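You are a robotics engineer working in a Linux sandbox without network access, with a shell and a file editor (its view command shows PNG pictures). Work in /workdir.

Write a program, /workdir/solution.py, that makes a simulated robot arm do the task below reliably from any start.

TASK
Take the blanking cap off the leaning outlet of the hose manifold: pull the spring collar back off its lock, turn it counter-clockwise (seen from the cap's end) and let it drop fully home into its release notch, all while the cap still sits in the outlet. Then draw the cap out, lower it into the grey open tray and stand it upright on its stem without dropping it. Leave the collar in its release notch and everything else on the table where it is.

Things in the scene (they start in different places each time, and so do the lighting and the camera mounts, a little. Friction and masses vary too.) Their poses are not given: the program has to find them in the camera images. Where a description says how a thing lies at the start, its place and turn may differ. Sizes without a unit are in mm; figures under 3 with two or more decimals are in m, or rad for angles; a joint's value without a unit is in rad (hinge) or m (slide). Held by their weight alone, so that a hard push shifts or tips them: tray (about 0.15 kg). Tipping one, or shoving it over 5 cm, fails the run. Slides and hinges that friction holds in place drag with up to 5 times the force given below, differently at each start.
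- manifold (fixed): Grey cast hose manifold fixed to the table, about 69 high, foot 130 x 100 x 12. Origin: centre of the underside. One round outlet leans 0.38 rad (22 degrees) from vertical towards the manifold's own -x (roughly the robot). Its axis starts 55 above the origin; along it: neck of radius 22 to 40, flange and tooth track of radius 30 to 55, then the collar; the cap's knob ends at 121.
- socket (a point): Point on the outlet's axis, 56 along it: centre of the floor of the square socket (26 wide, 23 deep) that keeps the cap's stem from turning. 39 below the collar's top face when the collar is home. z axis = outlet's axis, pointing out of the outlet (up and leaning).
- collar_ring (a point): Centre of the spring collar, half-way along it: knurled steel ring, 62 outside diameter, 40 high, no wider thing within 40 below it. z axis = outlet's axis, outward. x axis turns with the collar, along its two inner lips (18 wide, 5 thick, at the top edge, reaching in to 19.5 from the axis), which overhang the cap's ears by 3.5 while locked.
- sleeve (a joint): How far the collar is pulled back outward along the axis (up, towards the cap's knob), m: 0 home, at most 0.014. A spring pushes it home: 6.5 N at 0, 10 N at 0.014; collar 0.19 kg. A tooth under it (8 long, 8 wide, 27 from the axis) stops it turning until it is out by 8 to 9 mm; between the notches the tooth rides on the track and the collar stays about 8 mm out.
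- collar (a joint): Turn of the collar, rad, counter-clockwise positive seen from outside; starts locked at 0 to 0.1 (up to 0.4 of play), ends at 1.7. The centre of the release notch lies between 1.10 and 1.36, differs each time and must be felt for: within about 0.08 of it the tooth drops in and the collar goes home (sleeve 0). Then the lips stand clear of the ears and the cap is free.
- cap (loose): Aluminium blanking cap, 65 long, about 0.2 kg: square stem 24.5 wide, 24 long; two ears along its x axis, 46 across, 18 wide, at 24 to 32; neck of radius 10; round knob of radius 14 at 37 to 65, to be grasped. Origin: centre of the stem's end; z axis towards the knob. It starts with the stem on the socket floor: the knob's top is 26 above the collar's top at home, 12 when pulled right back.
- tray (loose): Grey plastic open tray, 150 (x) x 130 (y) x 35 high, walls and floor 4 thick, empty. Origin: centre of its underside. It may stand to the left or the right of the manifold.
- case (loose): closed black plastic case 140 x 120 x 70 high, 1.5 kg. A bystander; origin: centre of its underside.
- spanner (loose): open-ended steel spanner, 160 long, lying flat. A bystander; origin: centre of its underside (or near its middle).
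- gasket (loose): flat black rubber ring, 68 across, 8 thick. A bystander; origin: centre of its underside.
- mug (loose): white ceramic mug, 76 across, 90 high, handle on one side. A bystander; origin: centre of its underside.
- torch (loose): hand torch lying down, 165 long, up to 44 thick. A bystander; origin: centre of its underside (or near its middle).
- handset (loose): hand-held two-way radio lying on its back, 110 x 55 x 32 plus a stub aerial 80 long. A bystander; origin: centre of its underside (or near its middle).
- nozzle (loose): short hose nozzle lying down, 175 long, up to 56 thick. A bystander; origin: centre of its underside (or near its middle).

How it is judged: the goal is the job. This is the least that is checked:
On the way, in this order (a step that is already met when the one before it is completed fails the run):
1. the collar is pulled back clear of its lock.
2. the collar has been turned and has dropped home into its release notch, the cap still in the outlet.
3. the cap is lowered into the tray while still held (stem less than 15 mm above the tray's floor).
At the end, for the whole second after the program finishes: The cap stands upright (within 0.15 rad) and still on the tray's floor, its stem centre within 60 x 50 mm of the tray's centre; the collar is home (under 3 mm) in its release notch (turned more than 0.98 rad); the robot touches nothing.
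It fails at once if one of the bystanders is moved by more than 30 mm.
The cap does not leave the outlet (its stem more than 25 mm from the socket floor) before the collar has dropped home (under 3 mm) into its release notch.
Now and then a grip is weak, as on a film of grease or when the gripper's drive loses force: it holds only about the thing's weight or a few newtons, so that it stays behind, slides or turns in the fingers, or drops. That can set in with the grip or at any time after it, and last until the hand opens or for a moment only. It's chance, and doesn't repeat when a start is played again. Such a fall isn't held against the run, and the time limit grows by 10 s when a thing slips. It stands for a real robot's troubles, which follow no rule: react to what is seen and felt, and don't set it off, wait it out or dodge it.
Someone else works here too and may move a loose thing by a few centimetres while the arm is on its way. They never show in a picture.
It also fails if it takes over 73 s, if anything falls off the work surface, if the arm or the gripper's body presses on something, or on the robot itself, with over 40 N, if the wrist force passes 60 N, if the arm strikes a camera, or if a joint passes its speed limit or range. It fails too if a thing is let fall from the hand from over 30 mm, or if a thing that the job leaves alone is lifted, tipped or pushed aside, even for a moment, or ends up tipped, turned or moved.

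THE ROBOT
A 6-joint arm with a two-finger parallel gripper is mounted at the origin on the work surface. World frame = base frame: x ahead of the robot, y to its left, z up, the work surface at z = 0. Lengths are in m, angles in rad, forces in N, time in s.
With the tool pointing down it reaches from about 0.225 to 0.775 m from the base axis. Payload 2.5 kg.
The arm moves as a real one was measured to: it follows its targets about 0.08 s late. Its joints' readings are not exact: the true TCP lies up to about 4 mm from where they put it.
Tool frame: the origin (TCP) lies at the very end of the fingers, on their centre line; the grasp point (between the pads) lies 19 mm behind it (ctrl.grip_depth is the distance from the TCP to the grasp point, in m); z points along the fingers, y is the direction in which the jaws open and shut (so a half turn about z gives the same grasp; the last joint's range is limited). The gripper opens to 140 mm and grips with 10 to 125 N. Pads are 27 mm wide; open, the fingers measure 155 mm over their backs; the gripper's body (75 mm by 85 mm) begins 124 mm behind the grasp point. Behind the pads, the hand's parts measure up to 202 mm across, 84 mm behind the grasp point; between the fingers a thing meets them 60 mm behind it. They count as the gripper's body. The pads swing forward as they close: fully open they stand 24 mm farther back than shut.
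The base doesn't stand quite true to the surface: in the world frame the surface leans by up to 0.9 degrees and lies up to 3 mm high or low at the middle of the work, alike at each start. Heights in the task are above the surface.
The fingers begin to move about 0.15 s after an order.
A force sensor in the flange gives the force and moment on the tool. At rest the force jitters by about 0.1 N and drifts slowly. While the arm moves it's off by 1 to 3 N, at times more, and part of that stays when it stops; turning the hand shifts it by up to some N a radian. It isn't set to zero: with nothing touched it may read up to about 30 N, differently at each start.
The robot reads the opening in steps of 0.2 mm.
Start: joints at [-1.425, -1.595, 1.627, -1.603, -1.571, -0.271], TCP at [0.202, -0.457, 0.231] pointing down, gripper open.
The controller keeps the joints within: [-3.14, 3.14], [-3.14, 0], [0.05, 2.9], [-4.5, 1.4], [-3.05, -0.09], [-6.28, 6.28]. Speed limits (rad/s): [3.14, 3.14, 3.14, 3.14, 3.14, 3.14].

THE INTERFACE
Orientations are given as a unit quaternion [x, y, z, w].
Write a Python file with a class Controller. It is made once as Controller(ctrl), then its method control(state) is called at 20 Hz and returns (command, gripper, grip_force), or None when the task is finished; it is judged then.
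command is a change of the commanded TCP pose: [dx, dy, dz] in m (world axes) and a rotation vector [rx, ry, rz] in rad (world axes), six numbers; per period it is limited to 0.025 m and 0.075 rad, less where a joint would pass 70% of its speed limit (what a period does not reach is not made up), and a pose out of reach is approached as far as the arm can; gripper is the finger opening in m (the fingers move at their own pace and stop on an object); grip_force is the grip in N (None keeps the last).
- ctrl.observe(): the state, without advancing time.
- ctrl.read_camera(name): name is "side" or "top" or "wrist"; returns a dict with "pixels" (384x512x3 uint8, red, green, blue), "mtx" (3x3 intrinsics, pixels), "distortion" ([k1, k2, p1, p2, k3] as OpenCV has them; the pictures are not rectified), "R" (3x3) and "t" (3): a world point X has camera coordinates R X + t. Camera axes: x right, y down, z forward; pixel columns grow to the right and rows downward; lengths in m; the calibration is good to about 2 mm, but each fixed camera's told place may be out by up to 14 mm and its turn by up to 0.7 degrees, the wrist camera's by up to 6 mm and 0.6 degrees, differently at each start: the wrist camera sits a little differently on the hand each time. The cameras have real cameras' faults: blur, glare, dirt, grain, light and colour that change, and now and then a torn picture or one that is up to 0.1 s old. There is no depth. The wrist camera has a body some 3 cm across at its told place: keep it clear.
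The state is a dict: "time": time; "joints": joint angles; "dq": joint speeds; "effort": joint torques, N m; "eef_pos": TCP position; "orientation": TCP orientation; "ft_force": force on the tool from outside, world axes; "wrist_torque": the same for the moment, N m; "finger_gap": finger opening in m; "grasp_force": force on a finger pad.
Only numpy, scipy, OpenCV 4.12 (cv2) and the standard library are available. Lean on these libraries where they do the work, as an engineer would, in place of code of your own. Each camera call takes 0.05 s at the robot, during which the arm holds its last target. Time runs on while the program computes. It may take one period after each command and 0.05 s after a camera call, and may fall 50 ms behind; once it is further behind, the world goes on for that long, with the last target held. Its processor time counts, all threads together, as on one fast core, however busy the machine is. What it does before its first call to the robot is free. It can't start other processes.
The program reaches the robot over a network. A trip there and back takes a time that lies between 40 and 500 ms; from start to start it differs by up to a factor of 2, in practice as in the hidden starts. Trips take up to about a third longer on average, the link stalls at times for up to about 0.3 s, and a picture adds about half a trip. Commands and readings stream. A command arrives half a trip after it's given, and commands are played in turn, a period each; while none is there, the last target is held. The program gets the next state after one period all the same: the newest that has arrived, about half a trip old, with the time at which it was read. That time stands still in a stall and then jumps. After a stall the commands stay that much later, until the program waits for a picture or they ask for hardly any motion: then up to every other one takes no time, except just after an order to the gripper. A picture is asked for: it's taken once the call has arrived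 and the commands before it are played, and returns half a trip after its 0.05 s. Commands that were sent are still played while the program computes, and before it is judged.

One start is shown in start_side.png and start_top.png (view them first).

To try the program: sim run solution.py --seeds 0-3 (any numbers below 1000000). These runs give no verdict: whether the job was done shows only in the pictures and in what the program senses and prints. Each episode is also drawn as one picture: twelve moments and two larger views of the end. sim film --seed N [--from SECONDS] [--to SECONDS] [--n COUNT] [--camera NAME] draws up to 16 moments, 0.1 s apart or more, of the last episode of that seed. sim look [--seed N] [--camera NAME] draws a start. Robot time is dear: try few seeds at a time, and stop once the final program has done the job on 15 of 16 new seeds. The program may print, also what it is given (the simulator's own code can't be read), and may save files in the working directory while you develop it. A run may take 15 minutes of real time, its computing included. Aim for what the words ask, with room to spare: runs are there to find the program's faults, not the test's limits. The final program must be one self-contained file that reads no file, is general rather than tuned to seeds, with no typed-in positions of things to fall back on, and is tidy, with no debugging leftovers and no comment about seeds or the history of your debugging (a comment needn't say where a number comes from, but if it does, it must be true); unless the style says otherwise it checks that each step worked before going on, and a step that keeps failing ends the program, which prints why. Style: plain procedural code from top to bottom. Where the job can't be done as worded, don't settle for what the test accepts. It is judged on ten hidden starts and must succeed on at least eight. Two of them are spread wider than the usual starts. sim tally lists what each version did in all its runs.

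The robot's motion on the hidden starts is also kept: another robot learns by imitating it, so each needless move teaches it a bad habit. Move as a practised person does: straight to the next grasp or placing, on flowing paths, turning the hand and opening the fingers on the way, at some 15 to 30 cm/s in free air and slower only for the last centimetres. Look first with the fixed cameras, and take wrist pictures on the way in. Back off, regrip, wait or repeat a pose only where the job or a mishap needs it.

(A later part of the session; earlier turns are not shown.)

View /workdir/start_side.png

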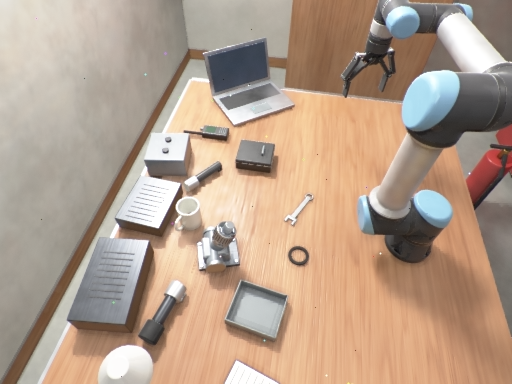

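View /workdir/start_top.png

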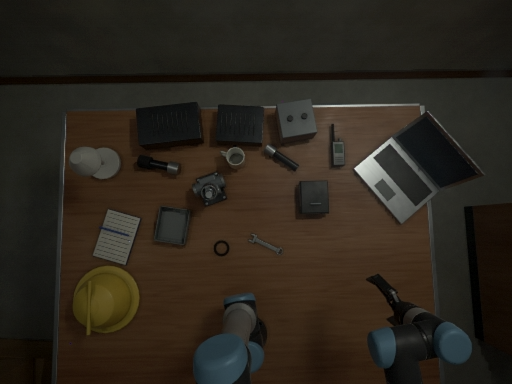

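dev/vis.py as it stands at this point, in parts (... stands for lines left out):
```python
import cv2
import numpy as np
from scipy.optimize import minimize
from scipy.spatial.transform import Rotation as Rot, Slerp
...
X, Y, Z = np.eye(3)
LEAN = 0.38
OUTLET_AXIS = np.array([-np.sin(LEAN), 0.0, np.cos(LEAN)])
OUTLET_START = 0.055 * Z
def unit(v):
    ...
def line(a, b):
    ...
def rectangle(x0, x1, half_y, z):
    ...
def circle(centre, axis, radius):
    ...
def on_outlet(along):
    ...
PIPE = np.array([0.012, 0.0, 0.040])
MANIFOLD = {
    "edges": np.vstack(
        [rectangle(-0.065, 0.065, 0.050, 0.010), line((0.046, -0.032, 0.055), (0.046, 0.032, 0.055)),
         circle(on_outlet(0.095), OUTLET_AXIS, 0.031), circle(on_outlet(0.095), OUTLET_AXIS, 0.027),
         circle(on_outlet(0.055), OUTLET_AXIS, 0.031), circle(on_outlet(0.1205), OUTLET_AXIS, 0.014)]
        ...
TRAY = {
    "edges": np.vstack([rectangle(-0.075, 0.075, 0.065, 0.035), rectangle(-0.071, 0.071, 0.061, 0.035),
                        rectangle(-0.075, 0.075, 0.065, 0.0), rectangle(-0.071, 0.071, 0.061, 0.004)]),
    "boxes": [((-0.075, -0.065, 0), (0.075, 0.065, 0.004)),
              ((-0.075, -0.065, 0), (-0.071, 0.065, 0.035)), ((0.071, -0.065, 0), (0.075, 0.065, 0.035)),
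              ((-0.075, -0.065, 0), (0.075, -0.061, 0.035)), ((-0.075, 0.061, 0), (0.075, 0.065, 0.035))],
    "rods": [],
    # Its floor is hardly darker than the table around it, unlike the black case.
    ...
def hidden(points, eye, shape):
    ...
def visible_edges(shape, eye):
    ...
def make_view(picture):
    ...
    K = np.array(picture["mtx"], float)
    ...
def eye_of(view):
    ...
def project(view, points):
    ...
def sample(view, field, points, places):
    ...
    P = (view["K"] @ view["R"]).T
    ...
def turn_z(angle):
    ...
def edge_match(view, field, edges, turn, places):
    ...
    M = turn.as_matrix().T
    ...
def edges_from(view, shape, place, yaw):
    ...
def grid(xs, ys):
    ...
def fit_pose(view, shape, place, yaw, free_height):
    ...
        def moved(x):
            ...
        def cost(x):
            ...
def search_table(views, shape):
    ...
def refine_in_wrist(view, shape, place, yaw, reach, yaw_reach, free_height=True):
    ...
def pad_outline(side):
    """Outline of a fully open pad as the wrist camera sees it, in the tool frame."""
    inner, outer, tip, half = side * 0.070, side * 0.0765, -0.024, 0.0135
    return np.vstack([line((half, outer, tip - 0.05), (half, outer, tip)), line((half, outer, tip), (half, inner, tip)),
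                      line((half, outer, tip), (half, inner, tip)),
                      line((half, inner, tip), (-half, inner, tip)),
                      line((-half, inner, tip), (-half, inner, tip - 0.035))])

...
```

```bash
cd /workdir; sed -i 's/side \* 0.070, side \* 0.0765, -0.024, 0.0135/side * 0.0707, side * 0.0765, -0.024, 0.013/' dev/vis.py
cat > dev/ctl0.py <<'E'

from types import SimpleNamespace
import pickle
PERIOD=0.05
def tick(arm, pos=None, rot=None):
    pos = arm.pos if pos is None else pos
    rot = arm.rot if rot is None else rot
    command = np.r_[pos - arm.pos, (rot * arm.rot.inv()).as_rotvec()]
    arm.pos, arm.rot = pos, rot
    arm.log.append(dict(arm.state,cp=pos,cr=rot.as_quat(),tag=arm.tag,zero=arm.zero))
    yield command, arm.gap, arm.grip
def wait(arm,n):
    for _ in range(n): yield from tick(arm)
def glide(arm,pts,rot,speed=.25):
    pts=np.array([arm.pos,*pts]); u=np.linspace(0,1,100)
    from scipy.interpolate import BPoly
    c=BPoly(pts[:,None],[0,1])(u); L=np.r_[0,np.cumsum(np.linalg.norm(np.diff(c,axis=0),axis=1))]
    n=int(max(1.5*L[-1]/speed,.5)/PERIOD); sl=Slerp([0,1],Rot.concatenate([arm.rot,rot]))
    for i in range(1,n+1):
        w=i/n;w=w*w*(3-2*w)
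        yield from tick(arm,np.array([np.interp(w*L[-1],L,c[:,k]) for k in range(3)]),sl(min(1,w*1.3)))
def wview(arm):
    pic=arm.ctrl.read_camera('wrist'); st=arm.ctrl.observe(); arm.pics.append((st,pic))
    v=make_view(pic); T=Rot.from_quat(st['orientation']).as_matrix()
    t=v['t']+v['R']@st['eef_pos']; R=v['R']@T
    t=t+R@arm.mount[0]; R=R@turn_z(arm.mount[1]).as_matrix()
    tool=dict(v,R=R,t=t)
    return dict(v,R=R@T.T,t=t-R@T.T@st['eef_pos']),tool
def job(arm):
    vs=[make_view(arm.ctrl.read_camera(n)) for n in('top','side')]
    arm.mount=(np.zeros(3),0.)
    arm.mount=refine_in_wrist(wview(arm)[1],PADS,np.zeros(3),0,.011,0)
    p,yaw,q=search_table(vs,MANIFOLD); print(arm.mount,p,yaw,q)
    def pose(s,phi,d=np.zeros(3)):
        F=turn_z(yaw)*Rot.from_rotvec(-LEAN*Y)
        return p+OUTLET_START+F.apply(s*Z)+d, F*turn_z(phi+.35)*Rot.from_rotvec(np.pi*X)
    arm.gap=.1
    yield from glide(arm,[pose(.22,0)[0],pose(.16,0)[0]],pose(0,0)[1])
    yield from wait(arm,4)
    p,yaw,q=refine_in_wrist(wview(arm)[0],MANIFOLD,p,yaw,.03,.15); print(p,yaw,q,arm.state['time'])
    arm.gap=.085
    yield from glide(arm,[pose(.14,0)[0],pose(.064,0)[0]],pose(0,0)[1],.15)
    yield from wait(arm,5)
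    wview(arm)
    arm.zero=np.r_[arm.state['ft_force'],arm.state['wrist_torque']]
    ax=unit(pose(1,0)[0]-pose(0,0)[0]); d=np.zeros(3); s=.064; phi=0
    def F(): return arm.state['ft_force']-arm.zero[:3]
    def step(ds,dphi,g=1e-5):
        nonlocal s,phi,d
        f=F(); f=f-ax*(f@ax); d=d+f*g; s+=ds; phi+=dphi
        if np.linalg.norm(F())>42: raise StopAsyncIteration
        yield from tick(arm,*pose(s,phi,d))
    arm.tag='close';arm.gap=.05;arm.grip=40
    for i in range(24): yield from step(0,0)
    for k in (X,Y):
        arm.tag='lat'
        for i in range(3):
            d=d+arm.rot.apply(k)*.0002; yield from step(0,0,0)
        for i in range(5): yield from step(0,0,0)
        for i in range(8): yield from step(0,0)
    arm.tag='pull'
    for i in range(16): yield from step(.0115/16,0)
    for i in range(4): yield from step(0,0)
    arm.tag='turn'
    for i in range(20): yield from step(0,.035)
    arm.tag='seat'
    for i in range(40):
        if F()@ax>2: break
        yield from step(-.0002,0)
    for i in range(4): yield from step(0,0)
    arm.tag='feel'
    for i in range(55):
        if F()@ax<-5: break
        yield from step((F()@ax-3)*5e-6,.015)
    arm.tag='drop'
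    for i in range(40):
        if F()@ax>5: break
        yield from step(-.0004,0)
    for i in range(4): yield from step(0,0)
    arm.tag='open';arm.gap=.08
    yield from wait(arm,10)
    wview(arm)
    yield from glide(arm,[pose(.102,phi,d)[0]],arm.rot,.1); s=.102
    arm.gap=.04
    yield from wait(arm,12)
    arm.zero=np.r_[arm.state['ft_force'],arm.state['wrist_torque']]
    arm.tag='knob';arm.gap=0
    for i in range(16): yield from step(0,0)
    wview(arm)
    arm.tag='draw'
    for i in range(30): yield from step(.002,0)
    yield from wait(arm,5)
    wview(arm)
class Controller:
    def __init__(self,ctrl):
        st=ctrl.observe()
        self.arm=SimpleNamespace(ctrl=ctrl,state=st,pos=np.array(st['eef_pos']),rot=Rot.from_quat(st['orientation']),gap=.14,grip=40,log=[],pics=[],tag='',zero=np.zeros(6))
        self.job=job(self.arm)
    def control(self,state):
        self.arm.state=state
        try: c=next(self.job,None)
        except RuntimeError: c=None;print('overload')
        if c is None: pickle.dump((self.arm.log,self.arm.pics),open('/workdir/data/id.pkl','wb'))
        return c
E
cat dev/vis.py dev/ctl0.py > dev/p2.py; sim run dev/p2.py --seeds 3
cat > dev/show.py <<'E'
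import pickle,sys,numpy as np
from scipy.spatial.transform import Rotation as Rot
log,pics=pickle.load(open(sys.argv[1],'rb'))[:2]
p0=None
for l in log:
    if not l['tag']: continue
    R=Rot.from_quat(l['orientation'])
    if p0 is None: p0=l['cp'];R0=Rot.from_quat(l['cr'])
    f=R.inv().apply(l['ft_force']-l['zero'][:3]);m=R.inv().apply(l['wrist_torque']-l['zero'][3:])
    c=R0.inv().apply(l['cp']-p0)*1000;e=R0.inv().apply(l['eef_pos']-p0)*1000
    print('%6.2f %-6s cmd %5.1f %5.1f %5.1f %5.2f | act %5.1f %5.1f %5.2f %5.2f | F %5.1f %5.1f %5.1f | M %5.2f %5.2f %5.2f | g %.1f %.0f'%(l['time'],l['tag'],c[0],c[1],-c[2],-(R0.inv()*Rot.from_quat(l['cr'])).as_rotvec()[2],e[0],e[1],-e[2],-(R0.inv()*R).as_rotvec()[2],f[0],f[1],-f[2],m[0],m[1],-m[2],l['finger_gap']*1000,l['grasp_force']))
E
python3 dev/show.py data/id.pkl
```

```text
seed 3: ran (18.07 s, 0.36 s of it while the program computed)
  peaks (forces smoothed over 0.04 s; joint_speed as a share of its limit): {'wrist_N': 15.0, 'joint_speed': 0.25}
  printed:
    (array([-0.00053948,  0.00063206, -0.00230043]), np.float64(-0.001373781507414163), np.float64(0.8300127097763869)) [ 0.5037076  -0.04196525  0.        ] -0.22531360822793503 0.20853335
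    [ 0.50160618 -0.0388774  -0.00436368] -0.23059351236271583 0.35902874477530544 3.875
seed 3 drawn, picture: /workdir/pics/film_20_3.png
1 run
  5.19 close  cmd   0.0   0.0  -0.0 -0.00 | act  -0.0  -0.0 -0.01 -0.00 | F   0.0   0.0  -0.0 | M  0.00  0.00 -0.00 | g 85.0 0
  5.35 close  cmd  -0.0  -0.0   0.0 -0.00 | act  -0.0  -0.0  0.02  0.00 | F  -0.0  -0.3  -0.3 | M  0.02  0.00  0.00 | g 85.0 0
  5.40 close  cmd  -0.0  -0.0  -0.0 -0.00 | act  -0.0  -0.0  0.01 -0.00 | F  -0.2  -0.1  -0.0 | M  0.01  0.00  0.01 | g 85.0 0
  5.45 close  cmd  -0.0  -0.0   0.0 -0.00 | act   0.0   0.0  0.02 -0.00 | F  -0.1  -0.2   0.1 | M  0.01 -0.00  0.00 | g 85.0 0
  5.50 close  cmd  -0.0  -0.0   0.0 -0.00 | act  -0.0  -0.0 -0.00  0.00 | F  -0.4  -0.1  -0.3 | M  0.00  0.01  0.00 | g 84.2 0
  5.55 close  cmd  -0.0  -0.0   0.0 -0.00 | act  -0.1  -0.0 -0.02 -0.00 | F  -0.1   0.1  -0.4 | M  0.00 -0.00 -0.00 | g 73.0 0
  5.60 close  cmd  -0.0   0.0  -0.0 -0.00 | act  -0.0   0.0  0.03 -0.00 | F  -1.6   2.7   5.4 | M -2.18 -0.43  0.03 | g 60.6 5
  5.65 close  cmd  -0.1   0.1   0.0 -0.00 | act   0.2   0.8  0.40 -0.00 | F  -6.1   3.2  12.4 | M -1.16 -1.86  0.05 | g 58.2 42
  5.70 close  cmd  -0.1   0.1  -0.0 -0.00 | act   0.1   0.8  0.41 -0.00 | F  -5.2   3.5  10.8 | M -1.17 -1.60  0.05 | g 58.2 42
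  5.75 close  cmd  -0.2   0.1   0.0 -0.00 | act   0.1   0.8  0.41 -0.00 | F  -4.6   3.5  10.6 | M -1.17 -1.52  0.06 | g 58.2 42
  5.80 close  cmd  -0.2   0.2  -0.0 -0.00 | act   0.1   0.8  0.42 -0.00 | F  -4.3   3.7   9.9 | M -1.18 -1.39  0.06 | g 58.2 42
  5.85 close  cmd  -0.3   0.2  -0.0 -0.00 | act   0.0   0.8  0.41 -0.00 | F  -3.9   3.4   9.4 | M -1.15 -1.25  0.06 | g 58.2 42
  5.90 close  cmd  -0.3   0.2   0.0 -0.00 | act   0.0   0.9  0.43 -0.00 | F  -3.8   3.2   9.5 | M -1.10 -1.13  0.07 | g 58.2 42
  5.95 close  cmd  -0.3   0.3   0.0 -0.00 | act   0.0   0.9  0.44 -0.00 | F  -3.2   3.3   9.0 | M -1.03 -1.03  0.05 | g 58.2 42
  6.00 close  cmd  -0.4   0.3  -0.0 -0.00 | act   0.0   0.9  0.45 -0.00 | F  -3.3   3.0   8.8 | M -0.98 -0.93  0.06 | g 58.2 42
  6.05 close  cmd  -0.4   0.3   0.0 -0.00 | act   0.0   0.9  0.45 -0.00 | F  -2.7   2.9   8.7 | M -0.92 -0.83  0.05 | g 58.2 42
  6.10 close  cmd  -0.4   0.3  -0.0 -0.00 | act   0.0   0.9  0.45 -0.00 | F  -2.5   2.8   8.3 | M -0.87 -0.75  0.06 | g 58.2 42
  6.15 close  cmd  -0.4   0.4   0.0 -0.00 | act  -0.0   0.9  0.45 -0.00 | F  -2.3   2.3   8.1 | M -0.82 -0.66  0.06 | g 58.2 42
  6.20 close  cmd  -0.5   0.4  -0.0 -0.00 | act  -0.1   0.9  0.39 -0.00 | F  -1.8   2.4   8.3 | M -0.78 -0.60  0.04 | g 58.2 41
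  6.25 close  cmd  -0.5   0.4   0.0 -0.00 | act  -0.1   0.9  0.42 -0.00 | F  -2.0   2.5   8.1 | M -0.73 -0.53  0.06 | g 58.2 41
  6.30 close  cmd  -0.5   0.4  -0.0 -0.00 | act  -0.1   0.9  0.44  0.00 | F  -1.6   2.3   8.0 | M -0.69 -0.49  0.06 | g 58.2 41
  6.35 close  cmd  -0.5   0.5  -0.0 -0.00 | act  -0.0   0.9  0.47 -0.00 | F  -1.5   1.7   7.6 | M -0.65 -0.42  0.06 | g 58.2 41
  6.40 close  cmd  -0.5   0.5   0.0 -0.00 | act  -0.1   0.9  0.43 -0.00 | F  -1.2   1.8   7.7 | M -0.60 -0.39  0.04 | g 58.2 41
  6.45 close  cmd  -0.5   0.5  -0.0 -0.00 | act  -0.1   1.0  0.45  0.00 | F  -1.3   1.7   7.9 | M -0.58 -0.35  0.05 | g 58.2 41
  6.50 lat    cmd  -0.3   0.5   0.0 -0.00 | act  -0.1   0.9  0.44  0.00 | F  -1.0   1.4   7.6 | M -0.54 -0.31  0.04 | g 58.2 41
  6.55 lat    cmd  -0.1   0.5   0.0 -0.00 | act  -0.1   0.9  0.43  0.00 | F  -1.1   1.5   7.4 | M -0.50 -0.29  0.04 | g 58.2 41
  6.60 lat    cmd   0.1   0.5  -0.0 -0.00 | act  -0.0   0.9  0.46  0.00 | F  -1.2   1.3   8.2 | M -0.48 -0.37  0.05 | g 58.2 41
  6.65 lat    cmd   0.1   0.5  -0.0 -0.00 | act   0.0   0.9  0.43  0.00 | F  -2.4   0.9   9.7 | M -0.37 -0.82  0.05 | g 58.2 42
  6.70 lat    cmd   0.1   0.5  -0.0 -0.00 | act   0.0   0.9  0.41  0.00 | F  -4.3   0.8  12.1 | M -0.31 -1.40  0.05 | g 58.2 42
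  6.75 lat    cmd   0.1   0.5  -0.0 -0.00 | act   0.1   1.0  0.39  0.00 | F  -5.5   0.5  13.5 | M -0.27 -1.86  0.06 | g 58.2 42
  6.80 lat    cmd   0.1   0.5  -0.0 -0.00 | act   0.1   1.0  0.39  0.00 | F  -6.2   1.0  14.1 | M -0.26 -1.98  0.06 | g 58.2 42
  6.85 lat    cmd   0.1   0.5  -0.0 -0.00 | act   0.1   0.9  0.38  0.00 | F  -6.3   0.7  13.9 | M -0.26 -1.98  0.05 | g 58.2 42
  6.90 lat    cmd   0.0   0.5  -0.0 -0.00 | act   0.1   0.9  0.40  0.00 | F  -6.2   0.9  13.8 | M -0.25 -1.99  0.05 | g 58.2 42
  6.95 lat    cmd  -0.1   0.5  -0.0 -0.00 | act   0.1   1.0  0.39 -0.00 | F  -6.3   0.5  13.8 | M -0.25 -1.97  0.06 | g 58.2 42
  7.00 lat    cmd  -0.1   0.5   0.0 -0.00 | act   0.1   0.9  0.37 -0.00 | F  -5.8   0.8  13.8 | M -0.23 -1.93  0.06 | g 58.2 42
  7.05 lat    cmd  -0.2   0.5  -0.0 -0.00 | act   0.2   1.0  0.43  0.00 | F  -5.4   0.6  13.4 | M -0.25 -1.79  0.05 | g 58.2 42
  7.10 lat    cmd  -0.2   0.5  -0.0 -0.00 | act   0.1   1.0  0.42 -0.00 | F  -5.1   0.8  12.7 | M -0.30 -1.60  0.06 | g 58.2 42
  7.15 lat    cmd  -0.3   0.5  -0.0 -0.00 | act   0.1   1.0  0.42  0.00 | F  -4.3   0.9  11.7 | M -0.32 -1.43  0.06 | g 58.2 42
  7.20 lat    cmd  -0.3   0.5  -0.0 -0.00 | act   0.1   1.0  0.42  0.00 | F  -4.0   0.9  11.5 | M -0.33 -1.28  0.06 | g 58.2 42
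  7.25 lat    cmd  -0.3   0.6  -0.0 -0.00 | act   0.0   1.0  0.41  0.00 | F  -3.4   1.1  10.7 | M -0.33 -1.14  0.06 | g 58.2 42
  7.30 lat    cmd  -0.3   0.8   0.0 -0.00 | act   0.0   1.0  0.43  0.00 | F  -3.2   0.9  10.5 | M -0.32 -1.02  0.05 | g 58.2 42
  7.35 lat    cmd  -0.3   1.0   0.0 -0.00 | act   0.0   1.0  0.44  0.00 | F  -3.2   1.0  10.1 | M -0.32 -0.92  0.05 | g 58.2 42
  7.40 lat    cmd  -0.3   1.2   0.0 -0.00 | act   0.0   1.0  0.44  0.00 | F  -2.8   0.7   9.9 | M -0.21 -0.85  0.06 | g 58.2 42
  7.45 lat    cmd  -0.3   1.2   0.0 -0.00 | act  -0.0   1.0  0.40  0.00 | F  -2.9  -0.5  10.9 | M  0.14 -0.87  0.05 | g 58.2 42
  7.50 lat    cmd  -0.3   1.2   0.0 -0.00 | act  -0.0   1.1  0.40  0.00 | F  -3.0  -1.4  11.5 | M  0.54 -0.94  0.05 | g 58.2 42
  7.55 lat    cmd  -0.3   1.2   0.0 -0.00 | act   0.0   1.1  0.40  0.00 | F  -3.3  -2.4  12.0 | M  0.82 -1.00  0.05 | g 58.2 42
  7.60 lat    cmd  -0.3   1.2   0.0 -0.00 | act   0.0   1.1  0.39  0.00 | F  -3.3  -2.4  12.5 | M  0.89 -1.00  0.05 | g 58.2 42
  7.65 lat    cmd  -0.3   1.2   0.0 -0.00 | act  -0.0   1.2  0.40  0.00 | F  -3.2  -2.3  12.3 | M  0.88 -1.01  0.05 | g 58.2 42
  7.70 lat    cmd  -0.4   1.1   0.0 -0.00 | act   0.0   1.1  0.41  0.00 | F  -3.3  -2.4  12.3 | M  0.88 -1.01  0.05 | g 58.2 42
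  7.75 lat    cmd  -0.4   1.1   0.0 -0.00 | act   0.0   1.2  0.41  0.00 | F  -3.2  -2.4  12.2 | M  0.87 -1.01  0.05 | g 58.2 42
  7.80 lat    cmd  -0.4   1.1   0.0 -0.00 | act   0.0   1.1  0.40  0.00 | F  -3.2  -2.1  12.0 | M  0.85 -0.99  0.05 | g 58.2 42
  7.85 lat    cmd  -0.5   1.1   0.0 -0.00 | act   0.0   1.1  0.44  0.00 | F  -2.9  -2.2  11.8 | M  0.81 -0.90  0.04 | g 58.2 42
  7.90 lat    cmd  -0.5   1.0   0.0 -0.00 | act   0.0   1.1  0.42  0.00 | F  -2.8  -2.1  11.6 | M  0.77 -0.81  0.04 | g 58.2 42
  7.95 lat    cmd  -0.5   1.0   0.0 -0.00 | act  -0.0   1.1  0.41  0.00 | F  -2.6  -1.9  11.1 | M  0.72 -0.71  0.03 | g 58.2 42
  8.00 lat    cmd  -0.5   1.0  -0.0 -0.00 | act  -0.0   1.1  0.43  0.00 | F  -2.0  -1.9  10.8 | M  0.69 -0.62  0.04 | g 58.2 42
  8.05 lat    cmd  -0.6   1.0   0.0 -0.00 | act  -0.0   1.1  0.42  0.00 | F  -1.8  -1.6  10.4 | M  0.64 -0.52  0.04 | g 58.2 42
  8.10 pull   cmd  -0.6   1.0   0.7 -0.00 | act  -0.1   1.0  0.41  0.00 | F  -1.6  -1.6   9.9 | M  0.61 -0.45  0.04 | g 58.2 42
  8.15 pull   cmd  -0.6   1.0   1.4 -0.00 | act  -0.0   1.1  0.45  0.00 | F  -1.4  -1.4   9.7 | M  0.57 -0.39  0.05 | g 58.2 42
  8.20 pull   cmd  -0.6   0.9   2.2 -0.00 | act  -0.1   1.0  0.49  0.00 | F  -0.1  -0.8   5.0 | M  0.35  0.08  0.03 | g 58.2 41
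  8.25 pull   cmd  -0.5   1.0   2.9 -0.00 | act  -0.3   1.0  0.73  0.00 | F   4.8   1.2  -9.0 | M -0.47  1.75  0.04 | g 58.2 41
  8.30 pull   cmd  -0.5   1.0   3.6 -0.00 | act  -0.3   1.0  1.24  0.00 | F   5.2   1.5  -8.0 | M -0.50  1.85  0.04 | g 58.2 41
  8.35 pull   cmd  -0.4   1.0   4.3 -0.00 | act  -0.3   1.0  1.90  0.00 | F   5.5   1.8  -8.8 | M -0.52  1.86  0.03 | g 58.2 41
  8.40 pull   cmd  -0.4   1.0   5.0 -0.00 | act  -0.3   1.0  2.57 -0.00 | F   5.0   2.4  -8.8 | M -0.53  1.82  0.03 | g 58.2 41
  8.45 pull   cmd  -0.3   1.0   5.8 -0.00 | act  -0.3   1.0  3.28 -0.00 | F   4.6   1.7  -9.2 | M -0.51  1.76  0.04 | g 58.2 41
  8.50 pull   cmd  -0.3   1.1   6.5 -0.00 | act  -0.3   1.0  3.95 -0.00 | F   4.3   1.6  -9.5 | M -0.49  1.70  0.04 | g 58.2 41
  8.55 pull   cmd  -0.3   1.1   7.2 -0.00 | act  -0.3   1.0  4.66 -0.00 | F   4.2   1.6 -10.1 | M -0.48  1.66  0.05 | g 58.2 41
  8.60 pull   cmd  -0.2   1.1   7.9 -0.00 | act  -0.3   1.0  5.36  0.00 | F   4.5   1.1 -10.1 | M -0.47  1.61  0.04 | g 58.2 41
  8.65 pull   cmd  -0.2   1.1   8.6 -0.00 | act  -0.2   1.0  6.07 -0.00 | F   4.5   1.0 -10.0 | M -0.48  1.58  0.04 | g 58.2 41
  8.70 pull   cmd  -0.1   1.1   9.3 -0.00 | act  -0.2   1.1  6.76 -0.00 | F   4.0   1.1 -10.2 | M -0.48  1.55  0.04 | g 58.2 41
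  8.75 pull   cmd  -0.1   1.1  10.1 -0.00 | act  -0.2   1.1  7.44 -0.00 | F   3.8   0.8 -10.4 | M -0.47  1.50  0.04 | g 58.2 41
  8.80 pull   cmd  -0.0   1.1  10.8 -0.00 | act  -0.2   1.0  8.14 -0.00 | F   3.6   0.9 -10.3 | M -0.49  1.47  0.03 | g 58.2 41
  8.85 pull   cmd  -0.0   1.1  11.5 -0.00 | act  -0.2   1.0  8.84 -0.00 | F   3.6   1.2 -10.8 | M -0.49  1.42  0.04 | g 58.2 41
  8.90 pull   cmd   0.0   1.1  11.5 -0.00 | act  -0.2   1.1  9.55 -0.00 | F   3.4   1.3 -11.1 | M -0.51  1.39  0.05 | g 58.2 41
  8.95 pull   cmd   0.1   1.2  11.5 -0.00 | act  -0.2   1.1 10.27 -0.00 | F   3.6   1.2 -10.9 | M -0.50  1.37  0.04 | g 58.2 41
  9.00 pull   cmd   0.1   1.2  11.5 -0.00 | act  -0.2   1.1 10.88 -0.00 | F   3.7   1.4 -11.4 | M -0.46  1.22  0.05 | g 58.2 41
  9.05 pull   cmd   0.1   1.2  11.5 -0.00 | act  -0.1   1.1 11.13 -0.00 | F   3.0   0.8 -11.4 | M -0.46  1.21  0.04 | g 58.2 41
  9.10 turn   cmd   0.2   1.2  11.5  0.04 | act  -0.1   1.1 11.18 -0.00 | F   3.4   1.0 -11.3 | M -0.48  1.23  0.05 | g 58.2 41
  9.15 turn   cmd   0.2   1.2  11.5  0.07 | act  -0.1   1.1 11.22 -0.00 | F   3.1   1.3 -11.2 | M -0.48  1.24  0.05 | g 58.2 41
  9.20 turn   cmd   0.2   1.2  11.5  0.10 | act  -0.1   1.1 11.19  0.01 | F   3.0   1.2 -11.3 | M -0.48  1.21 -0.10 | g 58.2 41
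  9.25 turn   cmd   0.2   1.2  11.5  0.14 | act  -0.1   1.1 11.17  0.03 | F   2.7   1.5 -10.5 | M -0.55  1.15 -0.08 | g 58.2 41
  9.30 turn   cmd   0.3   1.2  11.5  0.18 | act  -0.1   1.1 11.18  0.06 | F   2.4   1.9 -10.3 | M -0.62  1.10 -0.09 | g 58.2 41
  9.35 turn   cmd   0.3   1.3  11.5  0.21 | act  -0.0   1.1 11.18  0.09 | F   1.7   1.8 -11.0 | M -0.69  1.02 -0.09 | g 58.2 41
  9.40 turn   cmd   0.3   1.3  11.5  0.25 | act  -0.0   1.2 11.20  0.13 | F   1.9   2.5 -10.9 | M -0.76  0.97 -0.10 | g 58.2 41
  9.45 turn   cmd   0.3   1.3  11.5  0.28 | act  -0.0   1.2 11.16  0.16 | F   1.2   2.9 -10.4 | M -0.83  0.92 -0.09 | g 58.2 41
  9.50 turn   cmd   0.4   1.3  11.5  0.32 | act   0.0   1.2 11.18  0.20 | F   2.3   4.0 -10.3 | M -0.92  0.85 -0.10 | g 58.2 41
  9.55 turn   cmd   0.4   1.4  11.5  0.35 | act  -0.0   1.3 11.15  0.23 | F   1.4   3.4 -10.6 | M -0.97  0.80 -0.11 | g 58.2 41
  9.60 turn   cmd   0.4   1.4  11.5  0.39 | act   0.0   1.4 11.18  0.27 | F   0.9   3.2 -10.5 | M -1.04  0.73 -0.09 | g 58.2 41
  9.65 turn   cmd   0.4   1.4  11.5  0.42 | act   0.1   1.4 11.17  0.30 | F   0.4   3.2 -11.3 | M -1.08  0.66 -0.10 | g 58.2 41
  9.70 turn   cmd   0.4   1.5  11.5  0.46 | act   0.0   1.4 11.16  0.34 | F   0.1   3.6 -10.7 | M -1.13  0.60 -0.11 | g 58.2 41
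  9.75 turn   cmd   0.4   1.5  11.5  0.49 | act   0.1   1.5 11.19  0.37 | F   1.1   3.8 -10.9 | M -1.16  0.57 -0.12 | g 58.2 41
  9.80 turn   cmd   0.5   1.5  11.5  0.53 | act   0.1   1.5 11.17  0.41 | F   0.3   3.1 -10.6 | M -1.19  0.52 -0.11 | g 58.2 41
  9.85 turn   cmd   0.5   1.6  11.5  0.56 | act   0.1   1.5 11.16  0.44 | F  -0.1   3.9 -11.0 | M -1.22  0.48 -0.12 | g 58.2 41
  9.90 turn   cmd   0.5   1.6  11.5  0.60 | act   0.1   1.6 11.19  0.48 | F  -0.2   4.1 -10.5 | M -1.26  0.43 -0.10 | g 58.2 41
  9.95 turn   cmd   0.5   1.6  11.5  0.63 | act   0.1   1.6 11.18  0.51 | F   0.1   4.0 -10.5 | M -1.27  0.41 -0.12 | g 58.2 41
 10.00 turn   cmd   0.5   1.7  11.5  0.67 | act   0.2   1.6 11.18  0.55 | F  -0.5   3.4 -11.6 | M -1.28  0.38 -0.13 | g 58.2 41
 10.05 turn   cmd   0.5   1.7  11.5  0.70 | act   0.2   1.7 11.19  0.58 | F  -0.3   2.9 -11.7 | M -1.30  0.33 -0.11 | g 58.2 41
 10.10 seat   cmd   0.6   1.7  11.3  0.70 | act   0.2   1.7 11.19  0.62 | F   0.0   3.5 -11.5 | M -1.33  0.32 -0.11 | g 58.2 41
 10.15 seat   cmd   0.6   1.8  11.1  0.70 | act   0.2   1.7 11.19  0.65 | F  -1.2   3.7 -11.1 | M -1.36  0.29 -0.14 | g 58.2 41
 10.20 seat   cmd   0.6   1.8  10.9  0.70 | act   0.3   1.8 11.16  0.68 | F  -1.4   3.4 -10.8 | M -1.31  0.24 -0.12 | g 58.2 41
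 10.25 seat   cmd   0.6   1.8  10.7  0.70 | act   0.3   1.8 11.05  0.69 | F  -1.8   3.6 -11.5 | M -1.27  0.23 -0.11 | g 58.2 41
 10.30 seat   cmd   0.6   1.9  10.5  0.70 | act   0.3   1.8 10.86  0.70 | F  -1.7   3.6 -10.9 | M -1.22  0.26 -0.11 | g 58.2 41
 10.35 seat   cmd   0.6   1.9  10.3  0.70 | act   0.3   1.8 10.65  0.70 | F  -1.6   3.0 -11.0 | M -1.17  0.28 -0.11 | g 58.2 41
 10.40 seat   cmd   0.6   1.9  10.1  0.70 | act   0.3   1.8 10.46  0.70 | F  -1.2   2.6 -11.2 | M -1.11  0.33 -0.11 | g 58.2 41
 10.45 seat   cmd   0.6   2.0   9.9  0.70 | act   0.3   1.8 10.25  0.70 | F  -1.3   2.3 -10.8 | M -1.03  0.35 -0.10 | g 58.2 41
 10.50 seat   cmd   0.6   2.0   9.7  0.70 | act   0.3   1.8 10.06  0.70 | F  -1.1   2.2 -10.0 | M -0.99  0.37 -0.11 | g 58.2 41
 10.55 seat   cmd   0.6   2.0   9.5  0.70 | act   0.3   1.8  9.81  0.70 | F  -0.9   2.0 -10.5 | M -0.94  0.40 -0.11 | g 58.2 41
 10.60 seat   cmd   0.6   2.0   9.3  0.70 | act   0.3   1.8  9.61  0.70 | F  -0.7   1.8 -10.4 | M -0.89  0.44 -0.12 | g 58.2 41
 10.65 seat   cmd   0.6   2.0   9.1  0.70 | act   0.3   1.8  9.43  0.70 | F  -0.9   1.4 -10.7 | M -0.86  0.45 -0.11 | g 58.2 41
 10.70 seat   cmd   0.6   2.0   8.9  0.70 | act   0.3   1.9  9.20  0.70 | F  -0.7   1.9 -10.5 | M -0.81  0.46 -0.11 | g 58.2 41
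 10.75 seat   cmd   0.6   2.1   8.7  0.70 | act   0.3   1.8  8.99  0.70 | F  -1.9   0.2  -6.3 | M -0.27  0.13 -0.10 | g 58.2 42
 10.80 seat   cmd   0.6   2.1   8.5  0.70 | act   0.3   1.9  8.90  0.70 | F  -3.0  -1.6  -1.5 | M  0.32 -0.21 -0.09 | g 58.2 42
 10.85 seat   cmd   0.5   2.1   8.5  0.70 | act   0.3   1.9  8.79  0.70 | F  -4.1  -3.1   2.4 | M  0.89 -0.52 -0.07 | g 58.2 43
 10.90 seat   cmd   0.5   2.1   8.5  0.70 | act   0.3   2.0  8.68  0.70 | F  -5.5  -4.7   6.4 | M  1.42 -0.82 -0.06 | g 58.2 43
 10.95 seat   cmd   0.4   2.1   8.5  0.70 | act   0.3   2.0  8.60  0.70 | F  -5.9  -6.2   9.6 | M  1.77 -0.99 -0.04 | g 58.2 43
 11.00 seat   cmd   0.3   2.1   8.5  0.70 | act   0.3   1.9  8.55  0.70 | F  -5.6  -5.8   9.8 | M  1.79 -0.94 -0.04 | g 58.2 43
 11.05 feel   cmd   0.2   2.0   8.5  0.72 | act   0.3   2.0  8.60  0.70 | F  -5.2  -5.4   9.2 | M  1.63 -0.80 -0.05 | g 58.2 43
 11.10 feel   cmd   0.2   2.0   8.6  0.73 | act   0.2   2.0  8.60  0.70 | F  -4.7  -4.7   8.2 | M  1.43 -0.66 -0.07 | g 58.2 43
 11.15 feel   cmd   0.1   2.0   8.6  0.75 | act   0.2   2.0  8.62  0.70 | F  -4.3  -3.5   6.8 | M  1.10 -0.47 -0.13 | g 58.2 43
 11.20 feel   cmd   0.1   2.0   8.6  0.76 | act   0.3   2.0  8.67  0.71 | F  -2.7  -3.2   5.3 | M  0.79 -0.20 -0.20 | g 58.2 43
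 11.25 feel   cmd   0.0   2.0   8.6  0.78 | act   0.2   2.0  8.68  0.73 | F  -2.7  -3.0   4.0 | M  0.56 -0.03 -0.19 | g 58.2 43
 11.30 feel   cmd   0.0   2.0   8.6  0.79 | act   0.2   2.0  8.70  0.74 | F  -2.8  -1.8   2.1 | M  0.34  0.12 -0.19 | g 58.2 43
 11.35 feel   cmd  -0.0   2.0   8.6  0.81 | act   0.2   2.0  8.69  0.75 | F  -1.5  -1.5   2.2 | M  0.16  0.24 -0.19 | g 58.2 43
 11.40 feel   cmd  -0.0   2.0   8.6  0.82 | act   0.2   2.0  8.72  0.77 | F  -1.5  -1.0   1.2 | M  0.02  0.32 -0.18 | g 58.2 42
 11.45 feel   cmd  -0.1   2.0   8.6  0.84 | act   0.2   2.0  8.74  0.78 | F  -1.3  -1.2   1.4 | M -0.10  0.40 -0.17 | g 58.2 42
 11.50 feel   cmd  -0.1   2.0   8.6  0.85 | act   0.2   2.0  8.72  0.80 | F  -1.2  -0.7   0.8 | M -0.18  0.44 -0.18 | g 58.2 42
 11.55 feel   cmd  -0.1   2.1   8.5  0.87 | act   0.2   2.0  8.71  0.81 | F  -1.2   0.2   0.8 | M -0.28  0.51 -0.17 | g 58.2 42
 11.60 feel   cmd  -0.1   2.1   8.5  0.88 | act   0.2   2.0  8.71  0.83 | F  -1.0   0.5  -0.2 | M -0.43  0.57 -0.15 | g 58.2 42
 11.65 feel   cmd  -0.1   2.1   8.5  0.90 | act   0.2   2.0  8.69  0.84 | F  -0.4   1.5  -1.6 | M -0.62  0.68 -0.13 | g 58.2 42
 11.70 feel   cmd  -0.1   2.1   8.5  0.91 | act   0.2   2.0  8.65  0.86 | F  -0.3   1.9  -3.4 | M -0.92  0.79 -0.11 | g 58.2 42
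 11.75 drop   cmd  -0.0   2.1   8.1  0.91 | act   0.2   2.0  8.60  0.87 | F   0.5   3.0  -6.4 | M -1.27  0.93 -0.11 | g 58.2 42
 11.80 drop   cmd   0.0   2.1   7.7  0.91 | act   0.3   2.0  8.56  0.89 | F   0.8   3.6  -8.3 | M -1.61  1.05 -0.11 | g 58.2 42
 11.85 drop   cmd   0.0   2.1   7.3  0.91 | act   0.3   2.0  8.41  0.90 | F   1.2   4.3  -9.5 | M -1.73  1.07 -0.11 | g 58.2 42
 11.90 drop   cmd   0.1   2.2   6.9  0.91 | act   0.3   2.0  8.14  0.91 | F   0.9   3.7  -7.5 | M -1.42  1.01 -0.05 | g 58.2 42
 11.95 drop   cmd   0.1   2.2   6.5  0.91 | act   0.3   2.0  7.81  0.91 | F   0.8   1.9  -4.1 | M -0.79  0.86  0.07 | g 58.2 42
 12.00 drop   cmd   0.1   2.2   6.1  0.91 | act   0.3   2.0  7.44  0.91 | F  -0.2  -0.4   0.7 | M -0.03  0.65  0.21 | g 58.2 43
 12.05 drop   cmd   0.1   2.2   6.1  0.91 | act   0.3   2.0  7.13  0.91 | F  -2.4  -3.1   7.0 | M  0.81  0.24  0.29 | g 58.2 43
 12.10 drop   cmd  -0.0   2.2   6.1  0.91 | act   0.3   2.0  6.81  0.91 | F  -4.5  -5.4  13.1 | M  1.77 -0.24  0.46 | g 58.2 44
 12.15 drop   cmd  -0.1   2.2   6.1  0.91 | act   0.2   1.9  6.49  0.91 | F  -2.7  -5.7  10.2 | M  1.82  0.02  0.68 | g 58.2 44
 12.20 drop   cmd  -0.1   2.1   6.1  0.91 | act   0.2   1.9  6.34  0.91 | F  -0.1  -3.3   8.6 | M  0.95  0.91  0.72 | g 58.2 44
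 12.25 open   cmd  -0.1   2.1   6.1  0.91 | act   0.2   2.0  6.35  0.91 | F  -4.1  -5.8  10.6 | M  1.78 -0.08  0.82 | g 58.2 44
 12.30 open   cmd  -0.1   2.1   6.1  0.91 | act   0.2   2.0  6.34  0.91 | F  -3.9  -5.9  11.7 | M  1.82 -0.21  0.77 | g 58.2 44
 12.35 open   cmd  -0.1   2.1   6.1  0.91 | act   0.2   2.0  6.39  0.91 | F  -0.7  -3.4  10.6 | M  1.26  0.55  0.72 | g 58.2 44
 12.40 open   cmd  -0.1   2.1   6.1  0.91 | act   0.1   2.0  6.38  0.91 | F  -1.3  -2.9   8.9 | M  0.88  0.71  0.71 | g 58.2 44
 12.45 open   cmd  -0.1   2.1   6.1  0.91 | act   0.2   1.9  6.38  0.91 | F  -1.9  -3.6   4.7 | M  1.04  0.23  0.65 | g 59.0 21
 12.50 open   cmd  -0.1   2.1   6.1  0.91 | act  -0.0   2.1  6.21  0.91 | F  -2.1  -0.9   0.2 | M  0.03 -0.03 -0.04 | g 70.1 0
 12.55 open   cmd  -0.1   2.1   6.1  0.91 | act  -0.1   2.1  6.15  0.91 | F  -2.2  -1.0   0.2 | M  0.00 -0.02 -0.03 | g 79.4 0
 12.60 open   cmd  -0.1   2.1   6.1  0.91 | act  -0.1   2.1  6.10  0.91 | F  -1.8  -0.9   0.3 | M  0.01 -0.02 -0.05 | g 80.0 0
 12.65 open   cmd  -0.1   2.1   6.1  0.91 | act  -0.1   2.2  6.07  0.91 | F  -1.9  -1.0  -0.2 | M  0.01 -0.02 -0.04 | g 80.0 0
 12.70 open   cmd  -0.1   2.1   6.1  0.91 | act  -0.1   2.1  6.08  0.91 | F  -2.1  -1.1   0.0 | M  0.00 -0.02 -0.04 | g 80.0 0
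 12.75 open   cmd  -0.1   2.1   7.0  0.91 | act  -0.1   2.1  6.11  0.91 | F  -2.2  -0.8   0.1 | M  0.01 -0.03 -0.04 | g 80.0 0
 12.92 open   cmd  -0.1   2.1   9.4  0.91 | act  -0.1   2.1  6.08  0.91 | F  -1.6  -0.9  -0.1 | M -0.01 -0.02 -0.03 | g 80.0 0
 12.97 open   cmd  -0.1   2.1  13.0  0.91 | act  -0.2   2.1  6.17  0.91 | F  -1.9  -1.0  -0.7 | M  0.00 -0.03 -0.04 | g 80.0 0
 13.02 open   cmd  -0.1   2.1  17.3  0.91 | act  -0.3   2.1  6.87  0.91 | F  -1.6  -0.8  -0.8 | M  0.00 -0.02 -0.05 | g 80.0 0
 13.07 open   cmd  -0.1   2.1  22.0  0.91 | act  -0.3   2.0  8.74  0.91 | F  -1.8  -1.0  -1.0 | M  0.00 -0.02 -0.05 | g 80.0 0
 13.12 open   cmd  -0.1   2.1  26.8  0.91 | act  -0.3   2.1 11.78  0.91 | F  -2.7  -0.8  -0.6 | M -0.01 -0.04 -0.04 | g 80.0 0
 13.17 open   cmd  -0.1   2.1  31.1  0.91 | act  -0.3   2.1 15.73  0.91 | F  -1.9  -1.0  -0.5 | M  0.00 -0.03 -0.05 | g 80.0 0
 13.22 open   cmd  -0.1   2.1  34.7  0.91 | act  -0.2   2.1 20.22  0.91 | F  -2.6  -0.8  -0.2 | M -0.01 -0.03 -0.04 | g 80.0 0
 13.27 open   cmd  -0.1   2.1  37.1  0.91 | act  -0.1   2.2 24.90  0.91 | F  -3.2  -1.6  -0.7 | M  0.01 -0.03 -0.05 | g 80.0 0
 13.32 open   cmd  -0.1   2.1  38.0  0.91 | act  -0.1   2.2 29.33  0.91 | F  -3.1  -0.5   0.9 | M  0.01 -0.03 -0.05 | g 80.0 0
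 13.37 open   cmd  -0.1   2.1  38.0  0.91 | act   0.0   2.2 33.13  0.91 | F  -2.0   0.4   0.6 | M -0.01 -0.04 -0.05 | g 80.0 0
 13.42 open   cmd  -0.1   2.1  38.0  0.91 | act   0.1   2.2 35.92  0.91 | F  -2.6  -0.7   0.8 | M -0.00 -0.04 -0.04 | g 80.0 0
 13.47 open   cmd  -0.1   2.1  38.0  0.91 | act   0.1   2.2 37.46  0.91 | F  -1.9  -0.3   0.5 | M  0.01 -0.02 -0.04 | g 80.0 0
 13.52 open   cmd  -0.1   2.1  38.0  0.91 | act   0.0   2.2 37.96  0.91 | F  -2.1  -0.6   0.0 | M  0.00 -0.03 -0.04 | g 80.0 0
 13.57 open   cmd  -0.1   2.1  38.0  0.91 | act  -0.1   2.2 38.05  0.91 | F  -1.8  -0.9  -0.2 | M -0.01 -0.02 -0.04 | g 79.0 0
 13.62 open   cmd  -0.1   2.1  38.0  0.91 | act  -0.0   2.2 38.09  0.91 | F  -2.0  -0.7  -0.6 | M  0.00 -0.01 -0.04 | g 68.0 0
 13.67 open   cmd  -0.1   2.1  38.0  0.91 | act  -0.1   2.1 38.03  0.91 | F  -1.5  -0.6  -0.4 | M -0.01 -0.02 -0.05 | g 55.5 0
 13.72 open   cmd  -0.1   2.1  38.0  0.91 | act  -0.1   2.1 38.05  0.91 | F  -1.8  -0.7  -0.5 | M -0.02 -0.02 -0.05 | g 43.0 0
 13.77 open   cmd  -0.1   2.1  38.0  0.91 | act  -0.1   2.1 38.00  0.91 | F  -2.0  -0.7  -0.2 | M  0.00 -0.03 -0.04 | g 40.2 0
 13.82 open   cmd  -0.1   2.1  38.0  0.91 | act  -0.1   2.1 38.02  0.91 | F  -1.8  -0.3  -0.1 | M -0.01 -0.02 -0.05 | g 40.0 0
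 13.87 open   cmd  -0.1   2.1  38.0  0.91 | act  -0.1   2.1 38.01  0.91 | F  -1.7  -0.7  -0.4 | M  0.00 -0.02 -0.05 | g 40.0 0
 13.92 open   cmd  -0.1   2.1  38.0  0.91 | act  -0.1   2.2 38.01  0.91 | F  -1.6  -0.6  -0.2 | M -0.00 -0.02 -0.04 | g 40.0 0
 13.97 knob   cmd  -0.1   2.1  38.0  0.91 | act  -0.1   2.2 38.01  0.91 | F   0.0   0.0  -0.0 | M  0.00  0.00 -0.00 | g 40.0 0
 14.02 knob   cmd  -0.1   2.1  38.0  0.91 | act  -0.1   2.2 38.04  0.91 | F   0.1   0.0   0.0 | M  0.00  0.01  0.00 | g 40.0 0
 14.07 knob   cmd  -0.1   2.1  38.0  0.91 | act  -0.1   2.1 38.04  0.91 | F   0.2  -0.2   0.1 | M  0.02  0.01  0.00 | g 40.0 0
 14.12 knob   cmd  -0.1   2.1  38.0  0.91 | act  -0.1   2.2 38.00  0.91 | F   0.3  -0.1   0.1 | M  0.02  0.00  0.00 | g 40.0 0
 14.17 knob   cmd  -0.1   2.1  38.0  0.91 | act  -0.1   2.1 38.01  0.91 | F   0.0  -0.2   0.1 | M  0.01 -0.00 -0.01 | g 39.0 0
 14.22 knob   cmd  -0.1   2.1  38.0  0.91 | act  -0.1   2.1 37.99  0.91 | F   0.1  -0.3   0.7 | M  0.11 -0.01 -0.00 | g 28.0 0
 14.27 knob   cmd  -0.1   2.1  38.0  0.91 | act   0.1   2.2 38.22  0.91 | F  -0.2  -2.4   5.3 | M  0.61 -0.09  0.01 | g 25.6 40
 14.32 knob   cmd  -0.1   2.1  38.0  0.91 | act   0.1   2.2 38.24  0.91 | F  -0.6  -1.5   5.6 | M  0.50 -0.08 -0.00 | g 25.6 40
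 14.37 knob   cmd  -0.2   2.1  38.0  0.91 | act   0.1   2.2 38.27  0.91 | F  -0.3  -1.4   5.4 | M  0.47 -0.08 -0.00 | g 25.6 40
 14.42 knob   cmd  -0.2   2.1  38.0  0.91 | act   0.1   2.2 38.25  0.91 | F  -0.5  -1.3   5.5 | M  0.43 -0.08 -0.01 | g 25.6 40
 14.47 knob   cmd  -0.2   2.1  38.0  0.91 | act   0.1   2.2 38.24  0.91 | F  -0.4  -1.3   5.0 | M  0.39 -0.06 -0.01 | g 25.6 40
 14.52 knob   cmd  -0.2   2.1  38.0  0.91 | act   0.1   2.2 38.26  0.91 | F  -0.5  -1.2   5.0 | M  0.37 -0.04  0.01 | g 25.6 39
 14.57 knob   cmd  -0.2   2.1  38.0  0.91 | act   0.1   2.2 38.24  0.91 | F  -0.3  -1.2   4.6 | M  0.33 -0.05  0.01 | g 25.6 39
 14.62 knob   cmd  -0.2   2.1  38.0  0.91 | act   0.0   2.2 38.23  0.91 | F  -0.1  -1.0   4.7 | M  0.30 -0.04 -0.00 | g 25.6 39
 14.67 knob   cmd  -0.2   2.1  38.0  0.91 | act   0.0   2.2 38.25  0.91 | F  -0.1  -1.1   4.6 | M  0.24 -0.03 -0.00 | g 25.6 39
 14.72 knob   cmd  -0.2   2.1  38.0  0.91 | act   0.0   2.2 38.25  0.91 | F  -0.2  -1.2   4.7 | M  0.24 -0.02 -0.00 | g 25.6 39
 14.77 draw   cmd  -0.2   2.1  40.0  0.91 | act   0.0   2.2 38.26  0.91 | F  -0.6  -1.2   4.5 | M  0.22 -0.02  0.01 | g 25.6 39
 14.93 draw   cmd  -0.3   2.1  42.0  0.91 | act   0.0   2.2 38.25  0.91 | F  -0.3  -0.8   4.4 | M  0.17 -0.01  0.00 | g 25.6 39
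 14.98 draw   cmd  -0.3   2.1  44.0  0.91 | act  -0.2   2.1 38.39  0.91 | F  -0.6  -1.3  -2.8 | M  0.30 -0.10 -0.01 | g 25.6 39
 15.03 draw   cmd  -0.3   2.1  46.0  0.91 | act  -0.4   2.0 39.43  0.91 | F  -0.8   0.5  -3.5 | M -0.43  0.13 -0.00 | g 25.6 39
 15.08 draw   cmd  -0.3   2.1  48.0  0.91 | act  -0.4   2.0 41.19  0.91 | F  -1.1   0.6  -2.5 | M -0.32  0.08  0.00 | g 25.6 39
 15.13 draw   cmd  -0.3   2.1  50.0  0.91 | act  -0.4   2.0 43.16  0.91 | F   0.2   0.5  -2.1 | M -0.29  0.09 -0.00 | g 25.6 39
 15.18 draw   cmd  -0.3   2.1  52.0  0.91 | act  -0.3   2.1 45.16  0.91 | F   0.6   0.9  -1.9 | M -0.26  0.08 -0.00 | g 25.6 39
 15.23 draw   cmd  -0.3   2.1  54.0  0.91 | act  -0.3   2.0 47.15  0.91 | F  -1.0   0.2  -2.0 | M -0.25  0.08 -0.00 | g 25.6 39
 15.28 draw   cmd  -0.3   2.1  56.0  0.91 | act  -0.3   2.0 49.16  0.91 | F  -0.5   0.1  -2.3 | M -0.23  0.08 -0.00 | g 25.6 39
 15.33 draw   cmd  -0.3   2.1  58.0  0.91 | act  -0.3   2.1 51.14  0.91 | F  -0.1   0.3  -2.8 | M -0.23  0.07  0.00 | g 25.6 39
 15.38 draw   cmd  -0.2   2.1  60.0  0.91 | act  -0.3   2.0 53.17  0.91 | F   0.3   0.9  -2.5 | M -0.23  0.07 -0.00 | g 25.6 39
 15.43 draw   cmd  -0.2   2.1  62.0  0.91 | act  -0.3   2.1 55.17  0.91 | F  -0.5   0.8  -2.6 | M -0.25  0.07  0.01 | g 25.6 39
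 15.48 draw   cmd  -0.2   2.1  64.0  0.91 | act  -0.3   2.0 57.15  0.91 | F   0.1   0.7  -2.8 | M -0.24  0.06 -0.01 | g 25.6 39
 15.53 draw   cmd  -0.2   2.1  66.0  0.91 | act  -0.3   2.1 59.14  0.91 | F  -0.5   1.0  -2.8 | M -0.22  0.07  0.00 | g 25.6 39
 15.58 draw   cmd  -0.2   2.1  68.0  0.91 | act  -0.3   2.1 61.17  0.91 | F   0.2  -0.3  -2.6 | M -0.19  0.06 -0.00 | g 25.6 39
 15.63 draw   cmd  -0.2   2.1  70.0  0.91 | act  -0.5   2.0 63.08  0.91 | F   0.2  -0.0  -1.6 | M  0.29 -0.08  0.00 | g 25.6 39
 15.68 draw   cmd  -0.2   2.1  72.0  0.91 | act  -0.5   2.0 65.08  0.91 | F   0.1  -0.4  -2.4 | M  0.28 -0.09 -0.01 | g 25.6 39
 15.73 draw   cmd  -0.2   2.1  74.0  0.91 | act  -0.5   2.0 67.05  0.91 | F  -0.4   0.2  -2.5 | M  0.29 -0.11  0.01 | g 25.6 39
 15.78 draw   cmd  -0.2   2.1  76.0  0.91 | act  -0.5   2.0 69.04  0.91 | F  -0.4  -0.2  -2.4 | M  0.29 -0.09 -0.01 | g 25.6 39
 15.83 draw   cmd  -0.3   2.1  78.0  0.91 | act  -0.5   2.0 71.04  0.91 | F  -0.9  -0.7  -2.3 | M  0.30 -0.09 -0.01 | g 25.6 39
 15.88 draw   cmd  -0.3   2.1  80.0  0.91 | act  -0.5   2.0 73.05  0.91 | F  -1.0  -1.0  -2.2 | M  0.30 -0.09 -0.00 | g 25.6 39
 15.93 draw   cmd  -0.3   2.1  82.0  0.91 | act  -0.5   2.0 75.05  0.91 | F  -0.8  -0.5  -1.5 | M  0.30 -0.10 -0.01 | g 25.6 39
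 15.98 draw   cmd  -0.3   2.1  84.0  0.91 | act  -0.5   2.0 77.07  0.91 | F  -1.4   0.2  -2.3 | M  0.29 -0.09  0.00 | g 25.6 39
 16.03 draw   cmd  -0.3   2.1  86.0  0.91 | act  -0.5   2.0 79.07  0.91 | F  -1.6  -1.5  -2.8 | M  0.30 -0.11 -0.00 | g 25.6 39
 16.08 draw   cmd  -0.3   2.1  88.0  0.91 | act  -0.6   2.0 81.05  0.91 | F  -0.8  -1.9  -3.5 | M  0.30 -0.11 -0.00 | g 25.6 39
 16.13 draw   cmd  -0.3   2.1  90.0  0.91 | act  -0.6   2.0 83.04  0.91 | F  -1.1  -1.0  -2.3 | M  0.29 -0.10 -0.00 | g 25.6 39
 16.18 draw   cmd  -0.3   2.1  92.0  0.91 | act  -0.6   2.0 85.04  0.91 | F  -1.0  -0.3  -2.1 | M  0.29 -0.08 -0.01 | g 25.6 39
 16.23 draw   cmd  -0.3   2.2  94.0  0.91 | act  -0.6   2.0 87.02  0.91 | F  -0.4   0.3  -1.3 | M  0.30 -0.09 -0.01 | g 25.6 39
 16.28 draw   cmd  -0.4   2.2  96.0  0.91 | act  -0.6   2.0 89.06  0.91 | F  -0.6  -0.2  -1.5 | M  0.28 -0.09 -0.00 | g 25.6 39
 16.33 draw   cmd  -0.4   2.2  98.0  0.91 | act  -0.6   2.0 91.05  0.91 | F  -0.5  -0.4  -2.4 | M  0.30 -0.11 -0.01 | g 25.6 39
 16.38 draw   cmd  -0.4   2.2  98.0  0.91 | act  -0.7   2.0 93.03  0.91 | F  -0.9  -0.8  -2.0 | M  0.30 -0.10 -0.01 | g 25.6 39
 16.43 draw   cmd  -0.4   2.2  98.0  0.91 | act  -0.7   2.0 95.02  0.91 | F  -0.9  -1.4  -1.3 | M  0.31 -0.10 -0.01 | g 25.6 39
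 16.48 draw   cmd  -0.4   2.2  98.0  0.91 | act  -0.6   2.1 96.83  0.91 | F  -0.7  -1.1  -1.7 | M  0.29 -0.11 -0.00 | g 25.6 39
 16.53 draw   cmd  -0.4   2.2  98.0  0.91 | act  -0.5   2.1 97.66  0.91 | F  -0.7  -1.2  -1.8 | M  0.29 -0.08 -0.00 | g 25.6 39
 16.58 draw   cmd  -0.4   2.2  98.0  0.91 | act  -0.6   2.1 97.83  0.91 | F  -0.7  -1.6  -2.1 | M  0.31 -0.11  0.01 | g 25.6 39
```

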